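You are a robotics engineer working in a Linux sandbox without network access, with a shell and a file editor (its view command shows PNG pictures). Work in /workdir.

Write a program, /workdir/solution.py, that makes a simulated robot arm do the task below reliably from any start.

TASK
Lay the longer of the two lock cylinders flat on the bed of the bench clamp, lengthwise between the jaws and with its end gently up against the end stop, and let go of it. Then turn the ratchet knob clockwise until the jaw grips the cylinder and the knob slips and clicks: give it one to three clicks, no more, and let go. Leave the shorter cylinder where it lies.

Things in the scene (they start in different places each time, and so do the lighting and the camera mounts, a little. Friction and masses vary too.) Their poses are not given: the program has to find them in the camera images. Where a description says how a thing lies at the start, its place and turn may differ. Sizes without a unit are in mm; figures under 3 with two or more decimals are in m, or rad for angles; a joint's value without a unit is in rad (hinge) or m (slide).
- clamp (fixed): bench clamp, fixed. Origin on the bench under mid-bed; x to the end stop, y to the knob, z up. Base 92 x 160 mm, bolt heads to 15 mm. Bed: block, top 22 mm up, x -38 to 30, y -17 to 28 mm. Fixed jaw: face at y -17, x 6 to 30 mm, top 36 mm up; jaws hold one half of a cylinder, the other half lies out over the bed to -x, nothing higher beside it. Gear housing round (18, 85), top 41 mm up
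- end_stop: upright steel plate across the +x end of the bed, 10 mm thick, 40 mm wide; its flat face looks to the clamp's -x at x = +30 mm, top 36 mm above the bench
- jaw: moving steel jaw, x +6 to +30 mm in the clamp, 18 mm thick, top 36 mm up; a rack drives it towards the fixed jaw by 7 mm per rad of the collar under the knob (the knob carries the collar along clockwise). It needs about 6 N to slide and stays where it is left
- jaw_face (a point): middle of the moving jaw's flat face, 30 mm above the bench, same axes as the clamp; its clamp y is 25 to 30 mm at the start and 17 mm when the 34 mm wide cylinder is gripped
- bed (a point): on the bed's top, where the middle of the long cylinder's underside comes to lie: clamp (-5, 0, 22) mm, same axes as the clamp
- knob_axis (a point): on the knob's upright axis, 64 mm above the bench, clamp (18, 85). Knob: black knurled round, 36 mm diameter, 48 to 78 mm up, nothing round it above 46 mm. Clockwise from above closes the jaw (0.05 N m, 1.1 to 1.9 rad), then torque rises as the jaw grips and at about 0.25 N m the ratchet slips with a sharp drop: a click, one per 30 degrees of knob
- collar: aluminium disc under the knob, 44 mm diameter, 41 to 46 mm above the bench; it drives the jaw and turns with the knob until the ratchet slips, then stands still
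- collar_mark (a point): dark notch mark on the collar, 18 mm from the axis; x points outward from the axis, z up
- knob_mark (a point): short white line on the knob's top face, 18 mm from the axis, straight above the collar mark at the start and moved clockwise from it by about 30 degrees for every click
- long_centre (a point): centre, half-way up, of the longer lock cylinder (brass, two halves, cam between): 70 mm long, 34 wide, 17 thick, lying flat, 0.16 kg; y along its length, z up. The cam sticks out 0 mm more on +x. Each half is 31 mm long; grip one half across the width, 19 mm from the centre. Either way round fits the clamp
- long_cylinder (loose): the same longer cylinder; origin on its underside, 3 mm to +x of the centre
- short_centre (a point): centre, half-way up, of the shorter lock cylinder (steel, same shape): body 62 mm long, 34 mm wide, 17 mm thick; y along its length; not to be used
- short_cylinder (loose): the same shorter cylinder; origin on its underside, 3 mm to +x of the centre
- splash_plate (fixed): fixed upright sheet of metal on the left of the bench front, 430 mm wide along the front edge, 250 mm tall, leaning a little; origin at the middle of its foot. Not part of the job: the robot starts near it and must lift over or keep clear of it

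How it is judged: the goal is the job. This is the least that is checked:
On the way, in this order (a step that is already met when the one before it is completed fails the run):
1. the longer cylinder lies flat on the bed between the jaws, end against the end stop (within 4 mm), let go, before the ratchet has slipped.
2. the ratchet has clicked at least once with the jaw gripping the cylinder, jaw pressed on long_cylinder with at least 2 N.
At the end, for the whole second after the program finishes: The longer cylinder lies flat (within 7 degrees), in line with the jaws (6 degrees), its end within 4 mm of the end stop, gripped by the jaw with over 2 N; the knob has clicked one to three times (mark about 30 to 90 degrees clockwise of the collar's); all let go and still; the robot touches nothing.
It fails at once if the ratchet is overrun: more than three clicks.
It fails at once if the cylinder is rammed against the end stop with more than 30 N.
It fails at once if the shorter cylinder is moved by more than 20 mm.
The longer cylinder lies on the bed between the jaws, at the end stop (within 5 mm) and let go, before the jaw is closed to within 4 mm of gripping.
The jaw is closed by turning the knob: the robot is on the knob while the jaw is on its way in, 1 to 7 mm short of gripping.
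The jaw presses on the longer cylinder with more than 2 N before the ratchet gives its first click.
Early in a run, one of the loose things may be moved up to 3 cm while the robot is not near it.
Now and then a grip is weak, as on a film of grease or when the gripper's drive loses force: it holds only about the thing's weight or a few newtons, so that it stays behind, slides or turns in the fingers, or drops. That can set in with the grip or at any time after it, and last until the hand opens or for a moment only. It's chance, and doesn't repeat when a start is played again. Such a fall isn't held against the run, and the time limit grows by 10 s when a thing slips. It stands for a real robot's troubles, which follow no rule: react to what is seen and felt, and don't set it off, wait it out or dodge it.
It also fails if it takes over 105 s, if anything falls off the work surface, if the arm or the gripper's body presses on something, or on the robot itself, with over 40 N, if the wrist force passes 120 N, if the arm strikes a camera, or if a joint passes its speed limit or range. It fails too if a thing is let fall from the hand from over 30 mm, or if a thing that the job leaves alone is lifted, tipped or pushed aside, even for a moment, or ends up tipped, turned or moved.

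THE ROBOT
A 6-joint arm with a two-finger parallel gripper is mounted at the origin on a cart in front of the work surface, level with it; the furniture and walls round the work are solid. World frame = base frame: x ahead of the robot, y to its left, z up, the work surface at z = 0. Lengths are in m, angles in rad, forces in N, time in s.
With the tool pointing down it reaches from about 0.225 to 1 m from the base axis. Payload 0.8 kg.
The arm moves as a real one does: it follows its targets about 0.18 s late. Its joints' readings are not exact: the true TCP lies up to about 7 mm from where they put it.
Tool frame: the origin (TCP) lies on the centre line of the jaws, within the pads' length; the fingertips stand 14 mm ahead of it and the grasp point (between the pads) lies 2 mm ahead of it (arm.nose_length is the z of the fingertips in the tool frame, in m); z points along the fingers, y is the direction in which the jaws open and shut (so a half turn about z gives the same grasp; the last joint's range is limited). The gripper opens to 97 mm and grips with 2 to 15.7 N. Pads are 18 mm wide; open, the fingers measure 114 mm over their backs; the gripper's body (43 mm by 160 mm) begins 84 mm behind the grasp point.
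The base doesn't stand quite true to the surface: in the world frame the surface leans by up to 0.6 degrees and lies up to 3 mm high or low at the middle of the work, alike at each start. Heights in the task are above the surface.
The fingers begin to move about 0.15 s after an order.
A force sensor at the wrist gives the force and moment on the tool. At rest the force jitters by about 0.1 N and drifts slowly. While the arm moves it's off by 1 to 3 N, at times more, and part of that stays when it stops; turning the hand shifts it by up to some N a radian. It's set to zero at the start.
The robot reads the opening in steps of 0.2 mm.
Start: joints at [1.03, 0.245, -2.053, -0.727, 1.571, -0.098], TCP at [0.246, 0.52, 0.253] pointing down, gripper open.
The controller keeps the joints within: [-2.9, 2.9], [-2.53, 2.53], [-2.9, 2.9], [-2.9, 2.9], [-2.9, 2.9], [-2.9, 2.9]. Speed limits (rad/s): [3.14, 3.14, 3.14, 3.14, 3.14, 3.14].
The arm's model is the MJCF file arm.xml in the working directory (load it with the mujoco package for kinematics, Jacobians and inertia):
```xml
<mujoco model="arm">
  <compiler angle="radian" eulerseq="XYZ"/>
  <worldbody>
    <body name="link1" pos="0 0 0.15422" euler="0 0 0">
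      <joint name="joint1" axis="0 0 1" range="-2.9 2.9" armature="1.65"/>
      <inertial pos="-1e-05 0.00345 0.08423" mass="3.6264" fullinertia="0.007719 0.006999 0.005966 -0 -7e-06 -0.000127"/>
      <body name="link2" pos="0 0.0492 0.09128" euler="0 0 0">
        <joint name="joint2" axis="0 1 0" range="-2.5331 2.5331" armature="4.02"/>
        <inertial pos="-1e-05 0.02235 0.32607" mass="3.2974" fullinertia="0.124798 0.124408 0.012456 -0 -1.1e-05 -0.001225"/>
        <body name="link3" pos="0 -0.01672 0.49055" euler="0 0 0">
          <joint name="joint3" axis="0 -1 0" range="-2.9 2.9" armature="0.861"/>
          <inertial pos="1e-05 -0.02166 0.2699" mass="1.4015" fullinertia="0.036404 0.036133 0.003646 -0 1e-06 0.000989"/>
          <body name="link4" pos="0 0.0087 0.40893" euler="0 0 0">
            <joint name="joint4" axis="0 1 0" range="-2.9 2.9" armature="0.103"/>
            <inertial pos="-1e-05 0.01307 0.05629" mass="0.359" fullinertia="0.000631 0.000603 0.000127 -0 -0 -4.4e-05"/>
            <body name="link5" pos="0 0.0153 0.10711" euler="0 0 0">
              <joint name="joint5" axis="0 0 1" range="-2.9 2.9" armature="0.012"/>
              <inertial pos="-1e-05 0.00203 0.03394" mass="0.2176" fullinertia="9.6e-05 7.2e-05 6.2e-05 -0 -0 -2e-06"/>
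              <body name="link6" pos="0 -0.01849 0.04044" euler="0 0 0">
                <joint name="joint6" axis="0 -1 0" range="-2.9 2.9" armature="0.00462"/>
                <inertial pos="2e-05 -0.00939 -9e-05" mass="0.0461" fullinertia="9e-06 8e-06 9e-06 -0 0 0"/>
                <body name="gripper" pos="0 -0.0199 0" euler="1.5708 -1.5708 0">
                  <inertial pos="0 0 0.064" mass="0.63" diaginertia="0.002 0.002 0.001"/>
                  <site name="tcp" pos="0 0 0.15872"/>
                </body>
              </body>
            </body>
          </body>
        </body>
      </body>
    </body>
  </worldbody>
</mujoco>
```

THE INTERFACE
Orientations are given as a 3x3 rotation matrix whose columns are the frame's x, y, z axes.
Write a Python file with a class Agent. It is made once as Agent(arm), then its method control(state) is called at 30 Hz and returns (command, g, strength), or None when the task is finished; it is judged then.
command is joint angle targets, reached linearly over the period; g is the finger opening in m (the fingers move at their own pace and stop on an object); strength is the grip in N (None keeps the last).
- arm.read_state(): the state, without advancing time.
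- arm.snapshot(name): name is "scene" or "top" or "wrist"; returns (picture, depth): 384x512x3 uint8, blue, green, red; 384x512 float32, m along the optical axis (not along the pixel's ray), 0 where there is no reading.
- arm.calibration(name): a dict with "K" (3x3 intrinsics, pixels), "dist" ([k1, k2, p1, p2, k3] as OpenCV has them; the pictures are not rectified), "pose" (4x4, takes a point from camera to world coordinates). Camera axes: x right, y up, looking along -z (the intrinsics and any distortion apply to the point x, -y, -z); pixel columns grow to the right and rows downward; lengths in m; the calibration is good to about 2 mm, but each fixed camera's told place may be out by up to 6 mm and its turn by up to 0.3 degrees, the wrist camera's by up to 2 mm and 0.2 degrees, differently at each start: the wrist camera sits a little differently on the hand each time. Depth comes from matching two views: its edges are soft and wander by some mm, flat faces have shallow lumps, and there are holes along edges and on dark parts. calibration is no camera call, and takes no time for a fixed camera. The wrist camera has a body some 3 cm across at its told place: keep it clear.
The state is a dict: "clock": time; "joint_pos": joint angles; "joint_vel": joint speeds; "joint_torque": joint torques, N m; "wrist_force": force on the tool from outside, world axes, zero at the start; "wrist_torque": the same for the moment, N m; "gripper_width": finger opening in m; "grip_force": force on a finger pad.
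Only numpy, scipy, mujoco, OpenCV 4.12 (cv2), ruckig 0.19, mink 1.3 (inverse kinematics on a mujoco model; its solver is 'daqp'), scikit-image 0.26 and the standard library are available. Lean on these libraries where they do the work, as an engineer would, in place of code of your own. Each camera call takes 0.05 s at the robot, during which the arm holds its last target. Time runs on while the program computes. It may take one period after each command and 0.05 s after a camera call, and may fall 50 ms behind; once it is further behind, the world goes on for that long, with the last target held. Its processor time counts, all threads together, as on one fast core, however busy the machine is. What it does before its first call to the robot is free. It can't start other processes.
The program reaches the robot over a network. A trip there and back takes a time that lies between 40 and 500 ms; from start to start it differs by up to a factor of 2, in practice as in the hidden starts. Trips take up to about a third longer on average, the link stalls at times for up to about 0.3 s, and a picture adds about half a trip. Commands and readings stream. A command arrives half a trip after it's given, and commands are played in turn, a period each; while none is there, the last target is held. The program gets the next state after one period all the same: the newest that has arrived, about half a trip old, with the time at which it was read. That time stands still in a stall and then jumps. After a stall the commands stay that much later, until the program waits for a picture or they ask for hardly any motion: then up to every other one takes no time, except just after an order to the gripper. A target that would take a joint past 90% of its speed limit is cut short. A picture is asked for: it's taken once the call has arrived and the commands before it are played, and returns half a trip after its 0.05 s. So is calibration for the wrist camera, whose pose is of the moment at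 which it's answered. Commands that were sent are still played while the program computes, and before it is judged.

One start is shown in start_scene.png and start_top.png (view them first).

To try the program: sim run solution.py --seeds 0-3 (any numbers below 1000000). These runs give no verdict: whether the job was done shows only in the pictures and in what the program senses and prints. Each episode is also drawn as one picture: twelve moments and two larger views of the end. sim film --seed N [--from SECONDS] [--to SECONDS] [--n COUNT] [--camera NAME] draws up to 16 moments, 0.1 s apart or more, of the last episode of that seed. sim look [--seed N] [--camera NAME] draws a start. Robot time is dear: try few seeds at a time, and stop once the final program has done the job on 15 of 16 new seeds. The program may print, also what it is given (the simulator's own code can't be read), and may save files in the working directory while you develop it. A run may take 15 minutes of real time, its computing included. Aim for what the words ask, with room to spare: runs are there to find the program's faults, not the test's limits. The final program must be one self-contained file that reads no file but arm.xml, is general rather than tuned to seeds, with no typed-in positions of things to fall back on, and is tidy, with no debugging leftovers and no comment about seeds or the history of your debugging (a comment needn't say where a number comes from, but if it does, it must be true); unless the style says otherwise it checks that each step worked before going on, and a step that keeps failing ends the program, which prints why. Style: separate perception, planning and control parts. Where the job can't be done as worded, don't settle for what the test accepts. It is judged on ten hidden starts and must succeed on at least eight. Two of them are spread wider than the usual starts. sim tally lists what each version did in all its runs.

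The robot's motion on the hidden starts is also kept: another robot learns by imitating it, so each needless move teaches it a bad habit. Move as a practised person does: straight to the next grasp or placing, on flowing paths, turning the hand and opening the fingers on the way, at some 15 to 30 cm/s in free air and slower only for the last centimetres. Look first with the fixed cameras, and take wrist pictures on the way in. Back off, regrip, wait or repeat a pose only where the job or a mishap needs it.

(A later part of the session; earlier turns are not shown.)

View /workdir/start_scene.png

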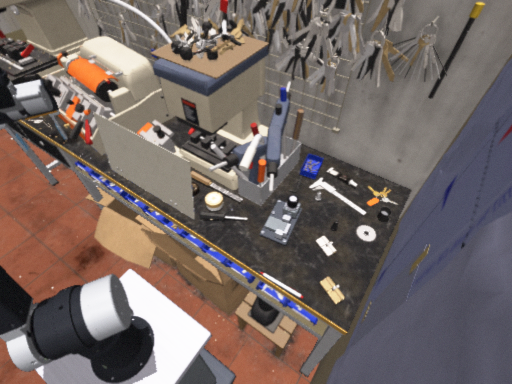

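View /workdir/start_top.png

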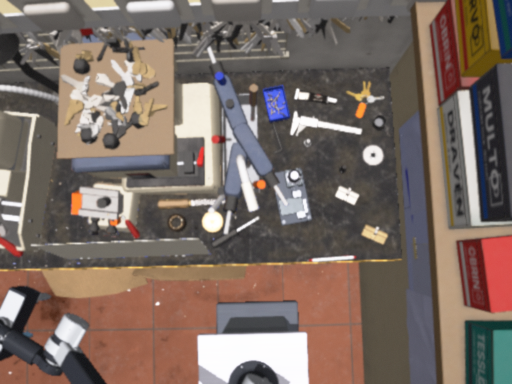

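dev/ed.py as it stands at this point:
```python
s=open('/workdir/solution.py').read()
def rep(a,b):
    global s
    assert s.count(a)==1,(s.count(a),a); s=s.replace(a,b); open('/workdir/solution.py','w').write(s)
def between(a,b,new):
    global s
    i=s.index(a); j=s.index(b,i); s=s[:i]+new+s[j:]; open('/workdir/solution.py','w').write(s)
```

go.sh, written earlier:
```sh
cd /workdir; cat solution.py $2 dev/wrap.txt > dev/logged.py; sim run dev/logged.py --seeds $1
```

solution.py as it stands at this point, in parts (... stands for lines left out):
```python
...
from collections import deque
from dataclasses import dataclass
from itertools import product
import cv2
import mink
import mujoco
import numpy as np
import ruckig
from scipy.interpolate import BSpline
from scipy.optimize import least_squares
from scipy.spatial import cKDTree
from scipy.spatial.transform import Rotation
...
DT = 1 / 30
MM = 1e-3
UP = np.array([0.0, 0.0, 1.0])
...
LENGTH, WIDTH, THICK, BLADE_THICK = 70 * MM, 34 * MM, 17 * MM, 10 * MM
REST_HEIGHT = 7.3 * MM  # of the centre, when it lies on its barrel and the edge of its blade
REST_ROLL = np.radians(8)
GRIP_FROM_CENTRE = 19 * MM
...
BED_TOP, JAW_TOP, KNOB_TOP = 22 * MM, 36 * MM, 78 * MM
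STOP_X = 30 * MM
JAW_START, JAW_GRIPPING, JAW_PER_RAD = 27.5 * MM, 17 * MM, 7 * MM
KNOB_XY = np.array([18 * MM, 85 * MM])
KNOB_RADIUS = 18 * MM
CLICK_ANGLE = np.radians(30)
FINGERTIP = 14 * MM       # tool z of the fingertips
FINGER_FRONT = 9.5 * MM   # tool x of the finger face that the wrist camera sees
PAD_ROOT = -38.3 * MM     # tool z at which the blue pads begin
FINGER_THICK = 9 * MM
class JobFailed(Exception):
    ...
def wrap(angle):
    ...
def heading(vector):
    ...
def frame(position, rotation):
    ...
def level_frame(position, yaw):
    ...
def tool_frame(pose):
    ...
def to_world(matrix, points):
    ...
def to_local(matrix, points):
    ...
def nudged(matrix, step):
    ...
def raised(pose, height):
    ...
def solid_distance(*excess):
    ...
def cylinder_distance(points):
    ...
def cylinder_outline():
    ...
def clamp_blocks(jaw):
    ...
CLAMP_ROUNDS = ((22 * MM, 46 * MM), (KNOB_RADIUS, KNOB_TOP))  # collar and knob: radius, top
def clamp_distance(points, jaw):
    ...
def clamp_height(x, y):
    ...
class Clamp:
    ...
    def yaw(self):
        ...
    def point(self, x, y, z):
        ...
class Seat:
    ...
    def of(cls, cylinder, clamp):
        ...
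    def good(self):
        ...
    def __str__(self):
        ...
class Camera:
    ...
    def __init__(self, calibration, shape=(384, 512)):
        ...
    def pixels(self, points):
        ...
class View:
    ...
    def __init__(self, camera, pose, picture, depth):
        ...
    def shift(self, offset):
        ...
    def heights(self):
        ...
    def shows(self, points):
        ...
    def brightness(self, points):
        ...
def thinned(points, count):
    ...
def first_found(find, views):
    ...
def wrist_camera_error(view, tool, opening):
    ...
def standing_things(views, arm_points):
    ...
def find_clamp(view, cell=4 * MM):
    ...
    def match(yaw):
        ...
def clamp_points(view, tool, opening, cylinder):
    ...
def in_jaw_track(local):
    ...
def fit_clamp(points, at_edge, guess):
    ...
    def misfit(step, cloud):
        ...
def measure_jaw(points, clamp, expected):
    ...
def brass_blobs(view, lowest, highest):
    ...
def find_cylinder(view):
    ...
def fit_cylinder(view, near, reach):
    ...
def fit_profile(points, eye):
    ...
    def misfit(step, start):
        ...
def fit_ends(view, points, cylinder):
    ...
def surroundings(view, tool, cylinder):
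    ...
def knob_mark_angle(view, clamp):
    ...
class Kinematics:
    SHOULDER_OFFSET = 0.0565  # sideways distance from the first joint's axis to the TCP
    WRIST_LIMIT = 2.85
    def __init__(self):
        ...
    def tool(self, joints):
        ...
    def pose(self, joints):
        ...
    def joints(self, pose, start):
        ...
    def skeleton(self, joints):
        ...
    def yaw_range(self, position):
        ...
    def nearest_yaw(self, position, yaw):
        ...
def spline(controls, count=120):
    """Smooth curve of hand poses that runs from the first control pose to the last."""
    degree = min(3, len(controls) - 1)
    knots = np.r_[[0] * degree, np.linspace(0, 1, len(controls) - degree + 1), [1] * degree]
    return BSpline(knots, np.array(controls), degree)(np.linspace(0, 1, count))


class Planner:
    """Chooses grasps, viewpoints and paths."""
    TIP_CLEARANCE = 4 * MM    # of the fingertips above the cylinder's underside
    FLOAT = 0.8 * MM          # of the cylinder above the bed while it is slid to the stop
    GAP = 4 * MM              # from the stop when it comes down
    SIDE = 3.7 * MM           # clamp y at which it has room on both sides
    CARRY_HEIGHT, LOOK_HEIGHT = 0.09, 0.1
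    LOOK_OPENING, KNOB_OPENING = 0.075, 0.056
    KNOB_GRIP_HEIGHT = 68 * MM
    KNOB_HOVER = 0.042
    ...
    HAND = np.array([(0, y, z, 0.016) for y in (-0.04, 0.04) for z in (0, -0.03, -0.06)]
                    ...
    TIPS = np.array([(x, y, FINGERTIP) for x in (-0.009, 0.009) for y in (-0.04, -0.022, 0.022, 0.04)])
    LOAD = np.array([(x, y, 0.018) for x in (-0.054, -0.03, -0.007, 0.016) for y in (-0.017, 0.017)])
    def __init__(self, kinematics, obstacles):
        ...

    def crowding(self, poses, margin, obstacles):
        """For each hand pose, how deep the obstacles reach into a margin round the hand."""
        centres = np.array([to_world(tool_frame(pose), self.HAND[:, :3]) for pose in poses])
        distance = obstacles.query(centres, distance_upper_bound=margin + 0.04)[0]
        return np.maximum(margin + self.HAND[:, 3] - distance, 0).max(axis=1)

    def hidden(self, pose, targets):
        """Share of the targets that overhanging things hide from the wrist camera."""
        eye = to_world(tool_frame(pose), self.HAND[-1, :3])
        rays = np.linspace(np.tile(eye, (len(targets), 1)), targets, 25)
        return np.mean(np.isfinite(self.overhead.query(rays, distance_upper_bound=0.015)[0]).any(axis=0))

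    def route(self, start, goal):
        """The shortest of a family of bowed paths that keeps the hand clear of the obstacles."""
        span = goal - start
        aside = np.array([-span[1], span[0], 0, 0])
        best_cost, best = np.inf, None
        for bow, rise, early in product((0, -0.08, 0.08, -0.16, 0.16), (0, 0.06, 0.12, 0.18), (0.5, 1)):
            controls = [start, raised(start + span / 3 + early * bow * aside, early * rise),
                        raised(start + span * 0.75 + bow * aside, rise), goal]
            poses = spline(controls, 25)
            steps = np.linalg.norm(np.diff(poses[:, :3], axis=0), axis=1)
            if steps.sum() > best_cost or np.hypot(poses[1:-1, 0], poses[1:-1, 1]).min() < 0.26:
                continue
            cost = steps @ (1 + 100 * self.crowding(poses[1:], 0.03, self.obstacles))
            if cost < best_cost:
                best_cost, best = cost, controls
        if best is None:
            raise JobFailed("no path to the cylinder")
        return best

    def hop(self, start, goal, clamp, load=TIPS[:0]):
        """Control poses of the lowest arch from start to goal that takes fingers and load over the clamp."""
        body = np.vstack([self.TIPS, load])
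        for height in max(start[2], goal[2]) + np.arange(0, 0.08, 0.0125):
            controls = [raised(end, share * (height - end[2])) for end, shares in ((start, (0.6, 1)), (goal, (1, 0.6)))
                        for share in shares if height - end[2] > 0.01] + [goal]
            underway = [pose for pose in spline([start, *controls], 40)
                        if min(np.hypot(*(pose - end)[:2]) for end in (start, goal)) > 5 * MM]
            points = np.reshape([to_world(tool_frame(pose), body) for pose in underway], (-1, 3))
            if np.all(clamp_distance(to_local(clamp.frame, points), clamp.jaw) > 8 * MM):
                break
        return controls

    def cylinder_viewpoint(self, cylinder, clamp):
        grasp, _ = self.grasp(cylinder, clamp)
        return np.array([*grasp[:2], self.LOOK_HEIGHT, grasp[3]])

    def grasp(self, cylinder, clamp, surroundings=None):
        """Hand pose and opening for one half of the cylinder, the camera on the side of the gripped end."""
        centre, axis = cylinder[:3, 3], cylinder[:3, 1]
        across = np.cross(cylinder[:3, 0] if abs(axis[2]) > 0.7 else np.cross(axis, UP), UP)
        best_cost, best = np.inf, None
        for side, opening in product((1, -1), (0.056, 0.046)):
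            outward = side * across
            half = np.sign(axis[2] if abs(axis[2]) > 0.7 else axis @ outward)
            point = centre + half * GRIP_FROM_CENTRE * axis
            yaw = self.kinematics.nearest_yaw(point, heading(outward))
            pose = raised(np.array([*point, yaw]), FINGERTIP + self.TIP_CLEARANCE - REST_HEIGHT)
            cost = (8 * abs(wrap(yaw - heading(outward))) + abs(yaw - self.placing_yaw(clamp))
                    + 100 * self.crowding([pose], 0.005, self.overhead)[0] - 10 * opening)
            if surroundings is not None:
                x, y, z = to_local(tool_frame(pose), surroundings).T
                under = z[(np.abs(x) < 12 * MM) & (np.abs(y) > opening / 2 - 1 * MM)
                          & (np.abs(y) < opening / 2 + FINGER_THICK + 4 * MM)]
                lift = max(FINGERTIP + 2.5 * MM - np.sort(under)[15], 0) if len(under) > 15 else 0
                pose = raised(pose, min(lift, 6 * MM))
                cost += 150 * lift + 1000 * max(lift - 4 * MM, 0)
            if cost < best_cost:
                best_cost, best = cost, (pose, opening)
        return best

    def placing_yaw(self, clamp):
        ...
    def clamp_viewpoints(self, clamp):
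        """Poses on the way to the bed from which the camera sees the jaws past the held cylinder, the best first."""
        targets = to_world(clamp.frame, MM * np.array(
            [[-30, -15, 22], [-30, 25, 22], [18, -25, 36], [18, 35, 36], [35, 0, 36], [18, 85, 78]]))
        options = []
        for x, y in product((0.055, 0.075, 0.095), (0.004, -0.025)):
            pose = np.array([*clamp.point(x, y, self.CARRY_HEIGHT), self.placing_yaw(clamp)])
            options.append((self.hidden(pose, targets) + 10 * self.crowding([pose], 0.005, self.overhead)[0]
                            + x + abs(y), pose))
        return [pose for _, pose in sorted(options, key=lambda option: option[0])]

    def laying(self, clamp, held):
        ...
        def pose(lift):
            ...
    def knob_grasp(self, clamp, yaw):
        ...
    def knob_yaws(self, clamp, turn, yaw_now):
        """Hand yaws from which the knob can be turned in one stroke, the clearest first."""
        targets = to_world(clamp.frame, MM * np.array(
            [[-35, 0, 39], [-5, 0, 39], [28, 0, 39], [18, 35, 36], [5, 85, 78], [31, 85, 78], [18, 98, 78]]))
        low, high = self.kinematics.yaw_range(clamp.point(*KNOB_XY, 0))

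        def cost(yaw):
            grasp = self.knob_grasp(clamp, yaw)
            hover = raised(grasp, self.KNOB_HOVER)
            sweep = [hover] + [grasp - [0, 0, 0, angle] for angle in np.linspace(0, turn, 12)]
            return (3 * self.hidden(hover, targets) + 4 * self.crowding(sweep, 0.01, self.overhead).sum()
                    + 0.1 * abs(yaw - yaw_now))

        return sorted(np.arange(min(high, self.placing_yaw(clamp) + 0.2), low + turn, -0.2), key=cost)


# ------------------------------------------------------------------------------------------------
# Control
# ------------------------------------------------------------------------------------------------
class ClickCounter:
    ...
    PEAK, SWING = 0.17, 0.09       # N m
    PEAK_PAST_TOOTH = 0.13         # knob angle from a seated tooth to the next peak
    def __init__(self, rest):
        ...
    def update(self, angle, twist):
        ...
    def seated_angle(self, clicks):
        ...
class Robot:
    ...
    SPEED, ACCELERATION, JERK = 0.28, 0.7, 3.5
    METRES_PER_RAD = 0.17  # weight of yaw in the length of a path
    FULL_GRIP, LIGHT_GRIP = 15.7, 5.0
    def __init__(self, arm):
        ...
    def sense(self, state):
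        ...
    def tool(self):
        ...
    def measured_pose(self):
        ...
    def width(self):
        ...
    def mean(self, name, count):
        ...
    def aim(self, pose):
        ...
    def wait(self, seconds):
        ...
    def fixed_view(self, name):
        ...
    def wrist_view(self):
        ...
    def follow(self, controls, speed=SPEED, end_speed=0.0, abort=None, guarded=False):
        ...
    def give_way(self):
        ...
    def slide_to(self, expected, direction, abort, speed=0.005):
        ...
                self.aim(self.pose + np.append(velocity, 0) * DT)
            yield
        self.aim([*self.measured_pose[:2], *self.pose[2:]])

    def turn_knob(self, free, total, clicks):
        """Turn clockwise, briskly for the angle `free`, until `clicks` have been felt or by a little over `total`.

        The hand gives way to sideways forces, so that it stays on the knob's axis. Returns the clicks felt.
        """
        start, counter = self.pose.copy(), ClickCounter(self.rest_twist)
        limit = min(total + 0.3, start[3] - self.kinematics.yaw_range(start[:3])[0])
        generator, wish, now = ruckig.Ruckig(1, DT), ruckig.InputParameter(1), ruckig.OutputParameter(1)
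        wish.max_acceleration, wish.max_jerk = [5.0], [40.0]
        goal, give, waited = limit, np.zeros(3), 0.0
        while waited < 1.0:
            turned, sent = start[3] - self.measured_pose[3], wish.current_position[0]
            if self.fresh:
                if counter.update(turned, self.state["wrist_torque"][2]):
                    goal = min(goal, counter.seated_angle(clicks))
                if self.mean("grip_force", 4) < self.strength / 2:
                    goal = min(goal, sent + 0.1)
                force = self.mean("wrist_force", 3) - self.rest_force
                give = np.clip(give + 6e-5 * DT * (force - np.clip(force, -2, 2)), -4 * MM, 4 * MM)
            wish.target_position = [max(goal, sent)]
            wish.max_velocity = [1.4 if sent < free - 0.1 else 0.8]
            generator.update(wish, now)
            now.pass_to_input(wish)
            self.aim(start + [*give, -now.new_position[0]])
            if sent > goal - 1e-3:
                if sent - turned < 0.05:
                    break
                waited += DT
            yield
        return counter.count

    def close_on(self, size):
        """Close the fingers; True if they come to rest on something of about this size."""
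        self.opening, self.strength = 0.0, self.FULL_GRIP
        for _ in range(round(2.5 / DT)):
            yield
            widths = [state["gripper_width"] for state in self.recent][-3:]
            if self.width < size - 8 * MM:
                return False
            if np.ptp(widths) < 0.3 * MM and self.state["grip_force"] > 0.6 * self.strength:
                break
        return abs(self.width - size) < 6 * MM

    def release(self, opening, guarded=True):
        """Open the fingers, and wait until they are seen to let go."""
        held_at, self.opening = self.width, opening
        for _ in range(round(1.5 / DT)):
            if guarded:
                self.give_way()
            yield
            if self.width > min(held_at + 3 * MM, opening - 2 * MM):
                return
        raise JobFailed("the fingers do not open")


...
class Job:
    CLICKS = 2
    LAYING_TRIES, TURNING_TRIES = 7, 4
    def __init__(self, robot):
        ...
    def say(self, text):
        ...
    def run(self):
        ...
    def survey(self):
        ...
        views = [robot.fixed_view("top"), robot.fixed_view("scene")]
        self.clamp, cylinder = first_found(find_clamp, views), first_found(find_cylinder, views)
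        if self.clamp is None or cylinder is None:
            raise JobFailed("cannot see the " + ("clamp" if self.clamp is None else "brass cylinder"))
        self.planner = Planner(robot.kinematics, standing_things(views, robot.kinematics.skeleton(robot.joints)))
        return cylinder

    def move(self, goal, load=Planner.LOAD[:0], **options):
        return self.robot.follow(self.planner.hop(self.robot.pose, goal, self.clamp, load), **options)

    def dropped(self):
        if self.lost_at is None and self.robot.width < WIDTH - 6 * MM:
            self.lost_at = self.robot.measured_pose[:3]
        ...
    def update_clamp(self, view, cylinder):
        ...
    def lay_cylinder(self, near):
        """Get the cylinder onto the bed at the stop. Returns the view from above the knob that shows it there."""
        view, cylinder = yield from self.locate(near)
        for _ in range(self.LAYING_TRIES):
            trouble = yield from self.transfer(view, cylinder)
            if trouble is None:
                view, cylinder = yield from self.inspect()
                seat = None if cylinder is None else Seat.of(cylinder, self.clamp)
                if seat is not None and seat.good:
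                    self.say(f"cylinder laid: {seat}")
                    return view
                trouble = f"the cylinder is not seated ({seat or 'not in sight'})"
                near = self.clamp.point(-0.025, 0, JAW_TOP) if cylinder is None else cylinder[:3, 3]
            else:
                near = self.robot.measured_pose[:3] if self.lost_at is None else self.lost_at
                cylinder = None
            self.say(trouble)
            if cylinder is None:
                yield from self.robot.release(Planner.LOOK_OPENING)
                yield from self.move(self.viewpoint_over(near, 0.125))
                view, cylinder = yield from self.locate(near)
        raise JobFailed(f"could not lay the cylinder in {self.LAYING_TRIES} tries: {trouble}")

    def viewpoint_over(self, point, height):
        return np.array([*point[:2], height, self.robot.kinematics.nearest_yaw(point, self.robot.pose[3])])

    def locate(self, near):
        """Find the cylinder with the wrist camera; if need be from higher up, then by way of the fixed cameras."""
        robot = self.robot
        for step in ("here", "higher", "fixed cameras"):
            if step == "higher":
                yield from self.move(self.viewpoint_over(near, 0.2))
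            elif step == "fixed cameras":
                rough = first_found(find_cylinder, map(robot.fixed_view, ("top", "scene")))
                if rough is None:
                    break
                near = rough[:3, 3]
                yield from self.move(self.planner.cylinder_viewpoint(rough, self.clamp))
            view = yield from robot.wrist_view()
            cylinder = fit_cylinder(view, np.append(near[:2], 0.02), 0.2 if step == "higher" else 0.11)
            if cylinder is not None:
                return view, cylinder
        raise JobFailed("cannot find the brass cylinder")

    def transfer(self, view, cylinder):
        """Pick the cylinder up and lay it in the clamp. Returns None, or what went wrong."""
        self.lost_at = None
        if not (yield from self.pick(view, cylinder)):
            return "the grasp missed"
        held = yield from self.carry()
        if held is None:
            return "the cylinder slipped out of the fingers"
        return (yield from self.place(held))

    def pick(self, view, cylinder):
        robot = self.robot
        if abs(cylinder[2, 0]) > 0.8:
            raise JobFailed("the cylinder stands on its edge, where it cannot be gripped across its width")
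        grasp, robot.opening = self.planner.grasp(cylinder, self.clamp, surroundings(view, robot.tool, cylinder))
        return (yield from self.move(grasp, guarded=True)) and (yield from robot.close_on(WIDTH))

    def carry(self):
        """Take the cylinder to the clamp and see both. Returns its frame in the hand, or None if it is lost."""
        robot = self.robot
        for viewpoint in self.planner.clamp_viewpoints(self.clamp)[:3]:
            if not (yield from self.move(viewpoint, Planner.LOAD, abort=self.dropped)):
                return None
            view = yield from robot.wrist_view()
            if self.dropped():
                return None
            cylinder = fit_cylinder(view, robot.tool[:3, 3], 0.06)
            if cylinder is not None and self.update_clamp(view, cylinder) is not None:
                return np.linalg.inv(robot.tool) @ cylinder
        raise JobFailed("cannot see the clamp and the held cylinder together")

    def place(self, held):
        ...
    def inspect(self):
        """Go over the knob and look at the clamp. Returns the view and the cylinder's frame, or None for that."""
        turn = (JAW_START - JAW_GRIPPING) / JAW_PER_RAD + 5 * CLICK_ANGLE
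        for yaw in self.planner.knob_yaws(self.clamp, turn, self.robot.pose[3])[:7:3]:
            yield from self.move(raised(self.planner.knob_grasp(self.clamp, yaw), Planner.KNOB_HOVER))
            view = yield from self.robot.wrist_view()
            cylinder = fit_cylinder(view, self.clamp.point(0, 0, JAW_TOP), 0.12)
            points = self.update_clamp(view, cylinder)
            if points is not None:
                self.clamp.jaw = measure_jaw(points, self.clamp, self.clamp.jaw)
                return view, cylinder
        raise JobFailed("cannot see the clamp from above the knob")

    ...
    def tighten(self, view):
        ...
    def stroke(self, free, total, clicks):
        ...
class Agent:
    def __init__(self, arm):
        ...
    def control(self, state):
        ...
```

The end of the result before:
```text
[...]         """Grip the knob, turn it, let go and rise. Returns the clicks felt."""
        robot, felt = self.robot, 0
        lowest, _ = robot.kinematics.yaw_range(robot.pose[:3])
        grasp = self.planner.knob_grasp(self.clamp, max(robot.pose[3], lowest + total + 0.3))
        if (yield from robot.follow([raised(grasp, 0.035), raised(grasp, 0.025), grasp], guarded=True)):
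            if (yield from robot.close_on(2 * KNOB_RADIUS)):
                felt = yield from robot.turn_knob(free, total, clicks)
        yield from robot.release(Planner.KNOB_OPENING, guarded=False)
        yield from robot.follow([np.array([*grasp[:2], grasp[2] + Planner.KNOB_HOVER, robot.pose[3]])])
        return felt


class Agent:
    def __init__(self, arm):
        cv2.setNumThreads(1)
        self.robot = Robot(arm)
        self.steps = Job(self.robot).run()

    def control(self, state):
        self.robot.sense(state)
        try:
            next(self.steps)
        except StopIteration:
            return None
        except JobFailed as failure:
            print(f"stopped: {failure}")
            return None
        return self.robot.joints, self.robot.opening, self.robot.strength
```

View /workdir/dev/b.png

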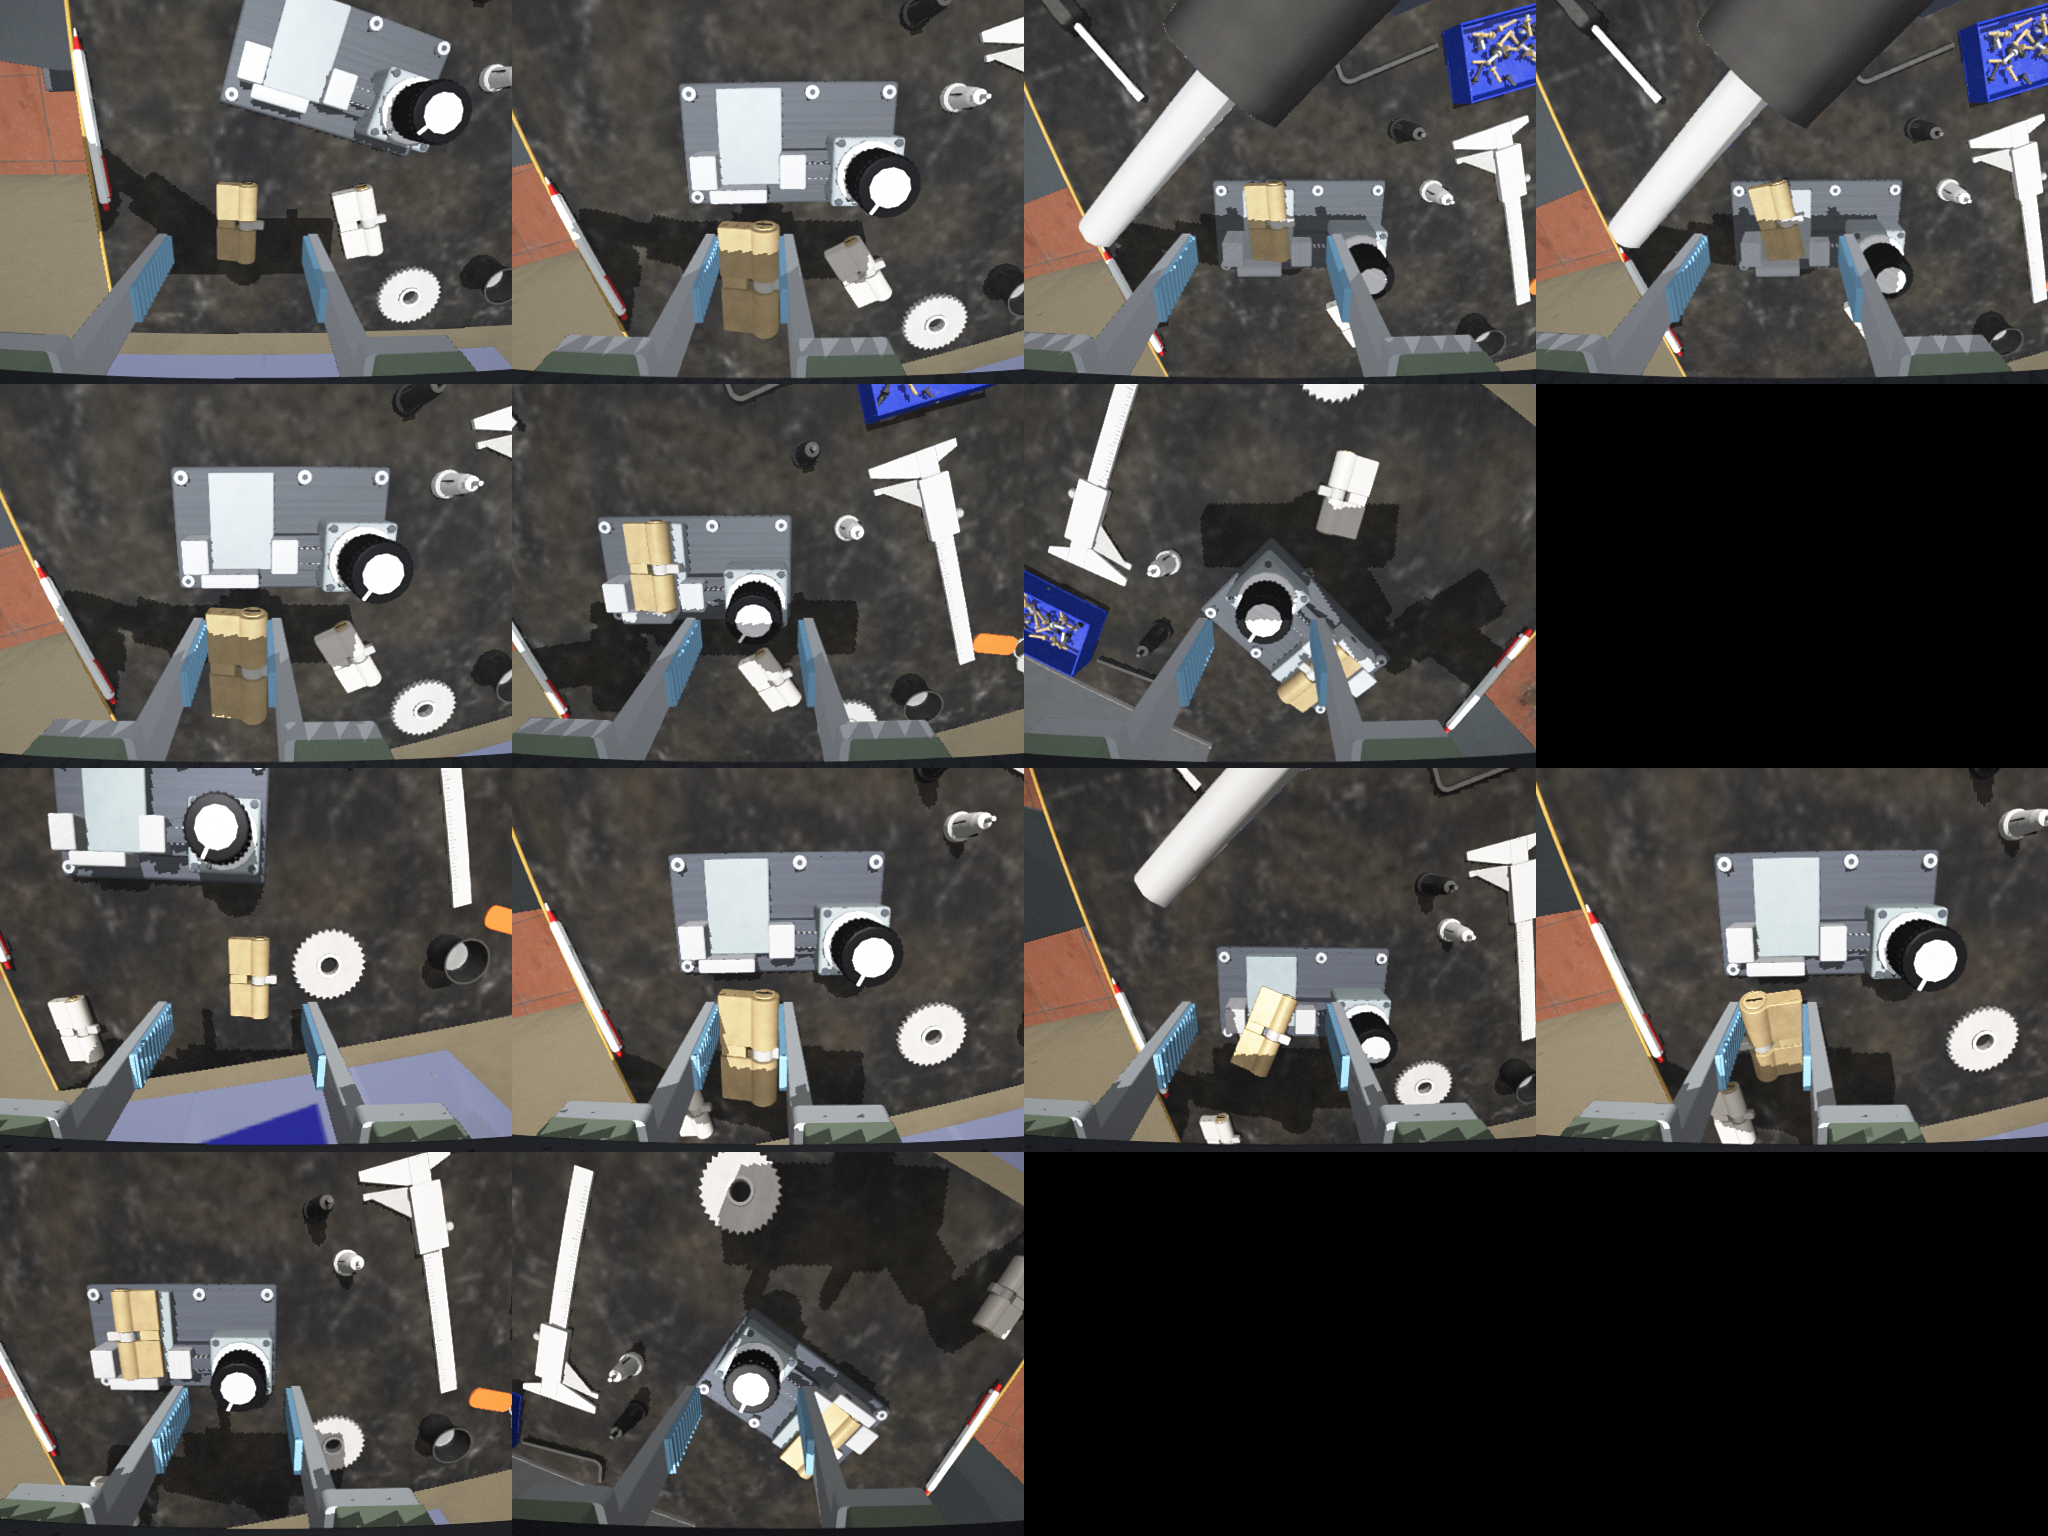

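```bash
cd /workdir/dev; python - <<'E'
from ed import *
between("    def hidden(","    def route(",'''    def hidden(self, pose, opening, targets):
        """Share of the targets that the fingers or overhanging things hide from the wrist camera."""
        tool = tool_frame(pose)
        rays = np.linspace(np.tile(to_world(tool, self.HAND[-1, :3]), (len(targets), 1)), targets, 50)
        x, y, z = np.moveaxis(to_local(tool, rays), -1, 0)
        finger = (np.abs(x) < 0.011) & (z < FINGERTIP) & (np.abs(np.abs(y) - (opening + FINGER_THICK) / 2) < 0.006)
        overhang = np.isfinite(self.overhead.query(rays, distance_upper_bound=0.015)[0])
        return np.mean(finger.any(axis=0)) / 2 + np.mean(overhang.any(axis=0))

''')
rep('"""Share of the targets that the fingers or overhanging things hide from the wrist camera."""','"""Cost of the targets that the fingers or, worse, overhanging things hide from the wrist camera."""')
rep("self.hidden(pose, targets) + 10 * self.crowding([pose], 0.005, self.overhead)[0]\n                            + x + abs(y), pose))","self.hidden(pose, WIDTH, targets) + x + abs(y)\n                            + 10 * self.crowding([pose], 0.005, self.overhead)[0], pose))")
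rep("(3 * self.hidden(hover, targets) + 4 * self.crowding(sweep, 0.01, self.overhead).sum()\n                    + 0.1 * abs(yaw - yaw_now))","(3 * self.hidden(hover, self.KNOB_OPENING, targets) + 0.1 * abs(yaw - yaw_now)\n                    + 4 * self.crowding(sweep, 0.01, self.overhead).sum())")
rep("        return sorted(np.arange(min(high, self.placing_yaw(clamp) + 0.2), low + turn, -0.2), key=cost)","        return sorted(np.arange(low + turn, high, 0.15), key=cost)")
rep("turn = (JAW_START - JAW_GRIPPING) / JAW_PER_RAD + 5 * CLICK_ANGLE","turn = (self.clamp.jaw - JAW_GRIPPING) / JAW_PER_RAD + (self.CLICKS + 1) * CLICK_ANGLE")
rep("    def hop(self, start, goal, clamp, load=TIPS[:0]):","    def hop(self, start, goal, clamp, load=None):")
rep("        body = np.vstack([self.TIPS, load])\n","        body, knob_room = (self.TIPS, 8 * MM) if load is None else (np.vstack([self.TIPS, load]), 20 * MM)\n")
rep('''            points = np.reshape([to_world(tool_frame(pose), body) for pose in underway], (-1, 3))
            if np.all(clamp_distance(to_local(clamp.frame, points), clamp.jaw) > 8 * MM):
''','''            points = to_local(clamp.frame, np.reshape([to_world(tool_frame(p), body) for p in underway], (-1, 3)))
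            to_knob = solid_distance(np.hypot(*(points[:, :2] - KNOB_XY).T) - KNOB_RADIUS, points[:, 2] - KNOB_TOP)
            if np.all(clamp_distance(points, clamp.jaw) > 5 * MM) and np.all(to_knob > knob_room):
''')
rep("load=Planner.LOAD[:0]","load=None")
rep("    def grasp(self, cylinder, clamp, surroundings=None):",'''    def search_viewpoint(self, near, height, yaw_now):
        """Pose with a clear view of the place where a lost cylinder should be."""
        targets = np.array([(near[0] + x, near[1] + y, 0.02) for x, y in product((-0.03, 0, 0.03), repeat=2)])
        options = []
        for back, turn in product((0, 0.04, 0.08), (0, -0.6, 0.6)):
            yaw = self.kinematics.nearest_yaw(near, yaw_now + turn)
            pose = np.array([near[0] - back * np.cos(yaw), near[1] - back * np.sin(yaw), height, yaw])
            options.append((self.hidden(pose, self.LOOK_OPENING, targets) + back + 0.2 * abs(turn)
                            + 30 * self.crowding([pose], 0.01, self.overhead)[0], pose))
        return min(options, key=lambda option: option[0])[1]

    def grasp(self, cylinder, clamp, surroundings=None):''')
between("    def viewpoint_over(","    def locate(","")
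rep("self.viewpoint_over(near, 0.125)","self.planner.search_viewpoint(near, 0.12, self.robot.pose[3])")
rep("self.viewpoint_over(near, 0.2)","self.planner.search_viewpoint(near, 0.2, robot.pose[3])")
rep('''        if abs(cylinder[2, 0]) > 0.8:
            raise JobFailed("the cylinder stands on its edge, where it cannot be gripped across its width")
''','')
between("    def close_on(","    def release(",'''    def close_on(self, size):
        """Close the fingers; True if they come to rest, firmly, on something of about this size."""
        self.opening, self.strength = 0.0, self.FULL_GRIP
        for _ in range(round(2 / DT)):
            yield
            widths = [state["gripper_width"] for state in self.recent][-3:]
            if self.width < size - 6 * MM:
                break
            if np.ptp(widths) < 0.3 * MM and self.width < size + 6 * MM:
                return self.state["grip_force"] > self.strength / 2
        return False

''')
rep('"the grasp missed"','"the grasp missed or is weak"')
rep('''            if cylinder is not None and self.update_clamp(view, cylinder) is not None:
                return''','''            points = self.update_clamp(view, cylinder)
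            if cylinder is not None and points is not None:
                self.clamp.jaw = measure_jaw(points, self.clamp, self.clamp.jaw)
                return''')
rep("SIDE = 3.7 * MM ","SIDE = 4 * MM   ")
rep("The hand gives way to sideways forces, so that it stays on the knob's axis.","The hand yields a little to forces, so as to stay on the knob's axis.")
E
cd ..; awk 'length>120{print FILENAME": "FNR}' solution.py; bash dev/go.sh 100-105 | grep -v drawn
```

```text
seed 100: ran (20.32 s, 0.52 s of it while the program computed)
  peaks (forces smoothed over 0.04 s; joint_speed as a share of its limit): {'wrist_N': 30.27, 'joint_speed': 0.45}
  printed:
    log 87769
     13.1 s: cylinder laid: -0.0 mm from the stop, 2.1 mm aside, -0.2 mm up, tilt 0.4 deg, skew 0.4 deg
     18.8 s: 2 clicks felt, knob 60 deg past the collar, jaw at 16.8 mm
     18.8 s: done; cylinder -0.4 mm from the stop, 1.2 mm aside, -0.3 mm up, tilt 0.9 deg, skew 1.1 deg
seed 101: ran (20.83 s, 0.42 s of it while the program computed)
  peaks (forces smoothed over 0.04 s; joint_speed as a share of its limit): {'wrist_N': 42.6, 'joint_speed': 0.45}
  printed:
    log 04024
     13.3 s: cylinder laid: 0.2 mm from the stop, 4.3 mm aside, -0.3 mm up, tilt 0.7 deg, skew 0.8 deg
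     19.4 s: 2 clicks felt, knob 63 deg past the collar, jaw at 16.8 mm
     19.4 s: done; cylinder -0.1 mm from the stop, 0.6 mm aside, -0.5 mm up, tilt 0.8 deg, skew 2.2 deg
seed 102: ran (26.36 s, 0.57 s of it while the program computed)
  peaks (forces smoothed over 0.04 s; joint_speed as a share of its limit): {'wrist_N': 28.17, 'joint_speed': 0.45}
  printed:
    log 62485
      9.9 s: the cylinder caught on the clamp
     19.1 s: cylinder laid: 0.3 mm from the stop, 2.9 mm aside, -0.2 mm up, tilt 0.8 deg, skew 0.3 deg
     24.9 s: 2 clicks felt, knob 58 deg past the collar, jaw at 16.8 mm
     24.9 s: done; cylinder 0.3 mm from the stop, 0.4 mm aside, -0.3 mm up, tilt 1.9 deg, skew 0.7 deg
seed 103: ran (19.92 s, 0.53 s of it while the program computed)
  peaks (forces smoothed over 0.04 s; joint_speed as a share of its limit): {'wrist_N': 26.79, 'joint_speed': 0.45}
  printed:
    log 60492
     12.7 s: cylinder laid: 0.2 mm from the stop, 3.1 mm aside, -0.3 mm up, tilt 0.5 deg, skew 0.1 deg
     18.4 s: 2 clicks felt, knob 60 deg past the collar, jaw at 16.2 mm
     18.4 s: done; cylinder -0.3 mm from the stop, 0.5 mm aside, 0.0 mm up, tilt 1.7 deg, skew 0.1 deg
seed 104: ran (21.16 s, 0.48 s of it while the program computed)
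  peaks (forces smoothed over 0.04 s; joint_speed as a share of its limit): {'wrist_N': 36.03, 'joint_speed': 0.45}
  printed:
    log 52155
     13.7 s: cylinder laid: -0.2 mm from the stop, 4.5 mm aside, -0.3 mm up, tilt 0.5 deg, skew 0.7 deg
     19.7 s: 2 clicks felt, knob 59 deg past the collar, jaw at 16.8 mm
     19.7 s: done; cylinder 0.3 mm from the stop, 0.5 mm aside, -0.4 mm up, tilt 1.3 deg, skew 0.5 deg
seed 105: ran (20.52 s, 0.31 s of it while the program computed)
  peaks (forces smoothed over 0.04 s; joint_speed as a share of its limit): {'wrist_N': 34.86, 'joint_speed': 0.45}
  printed:
    log 68193
     13.0 s: cylinder laid: 0.1 mm from the stop, 3.2 mm aside, -0.2 mm up, tilt 0.5 deg, skew 0.5 deg
     19.0 s: 2 clicks felt, knob 57 deg past the collar, jaw at 16.5 mm
     19.0 s: done; cylinder -0.3 mm from the stop, 0.5 mm aside, -0.4 mm up, tilt 0.6 deg, skew 1.1 deg
6 run
```

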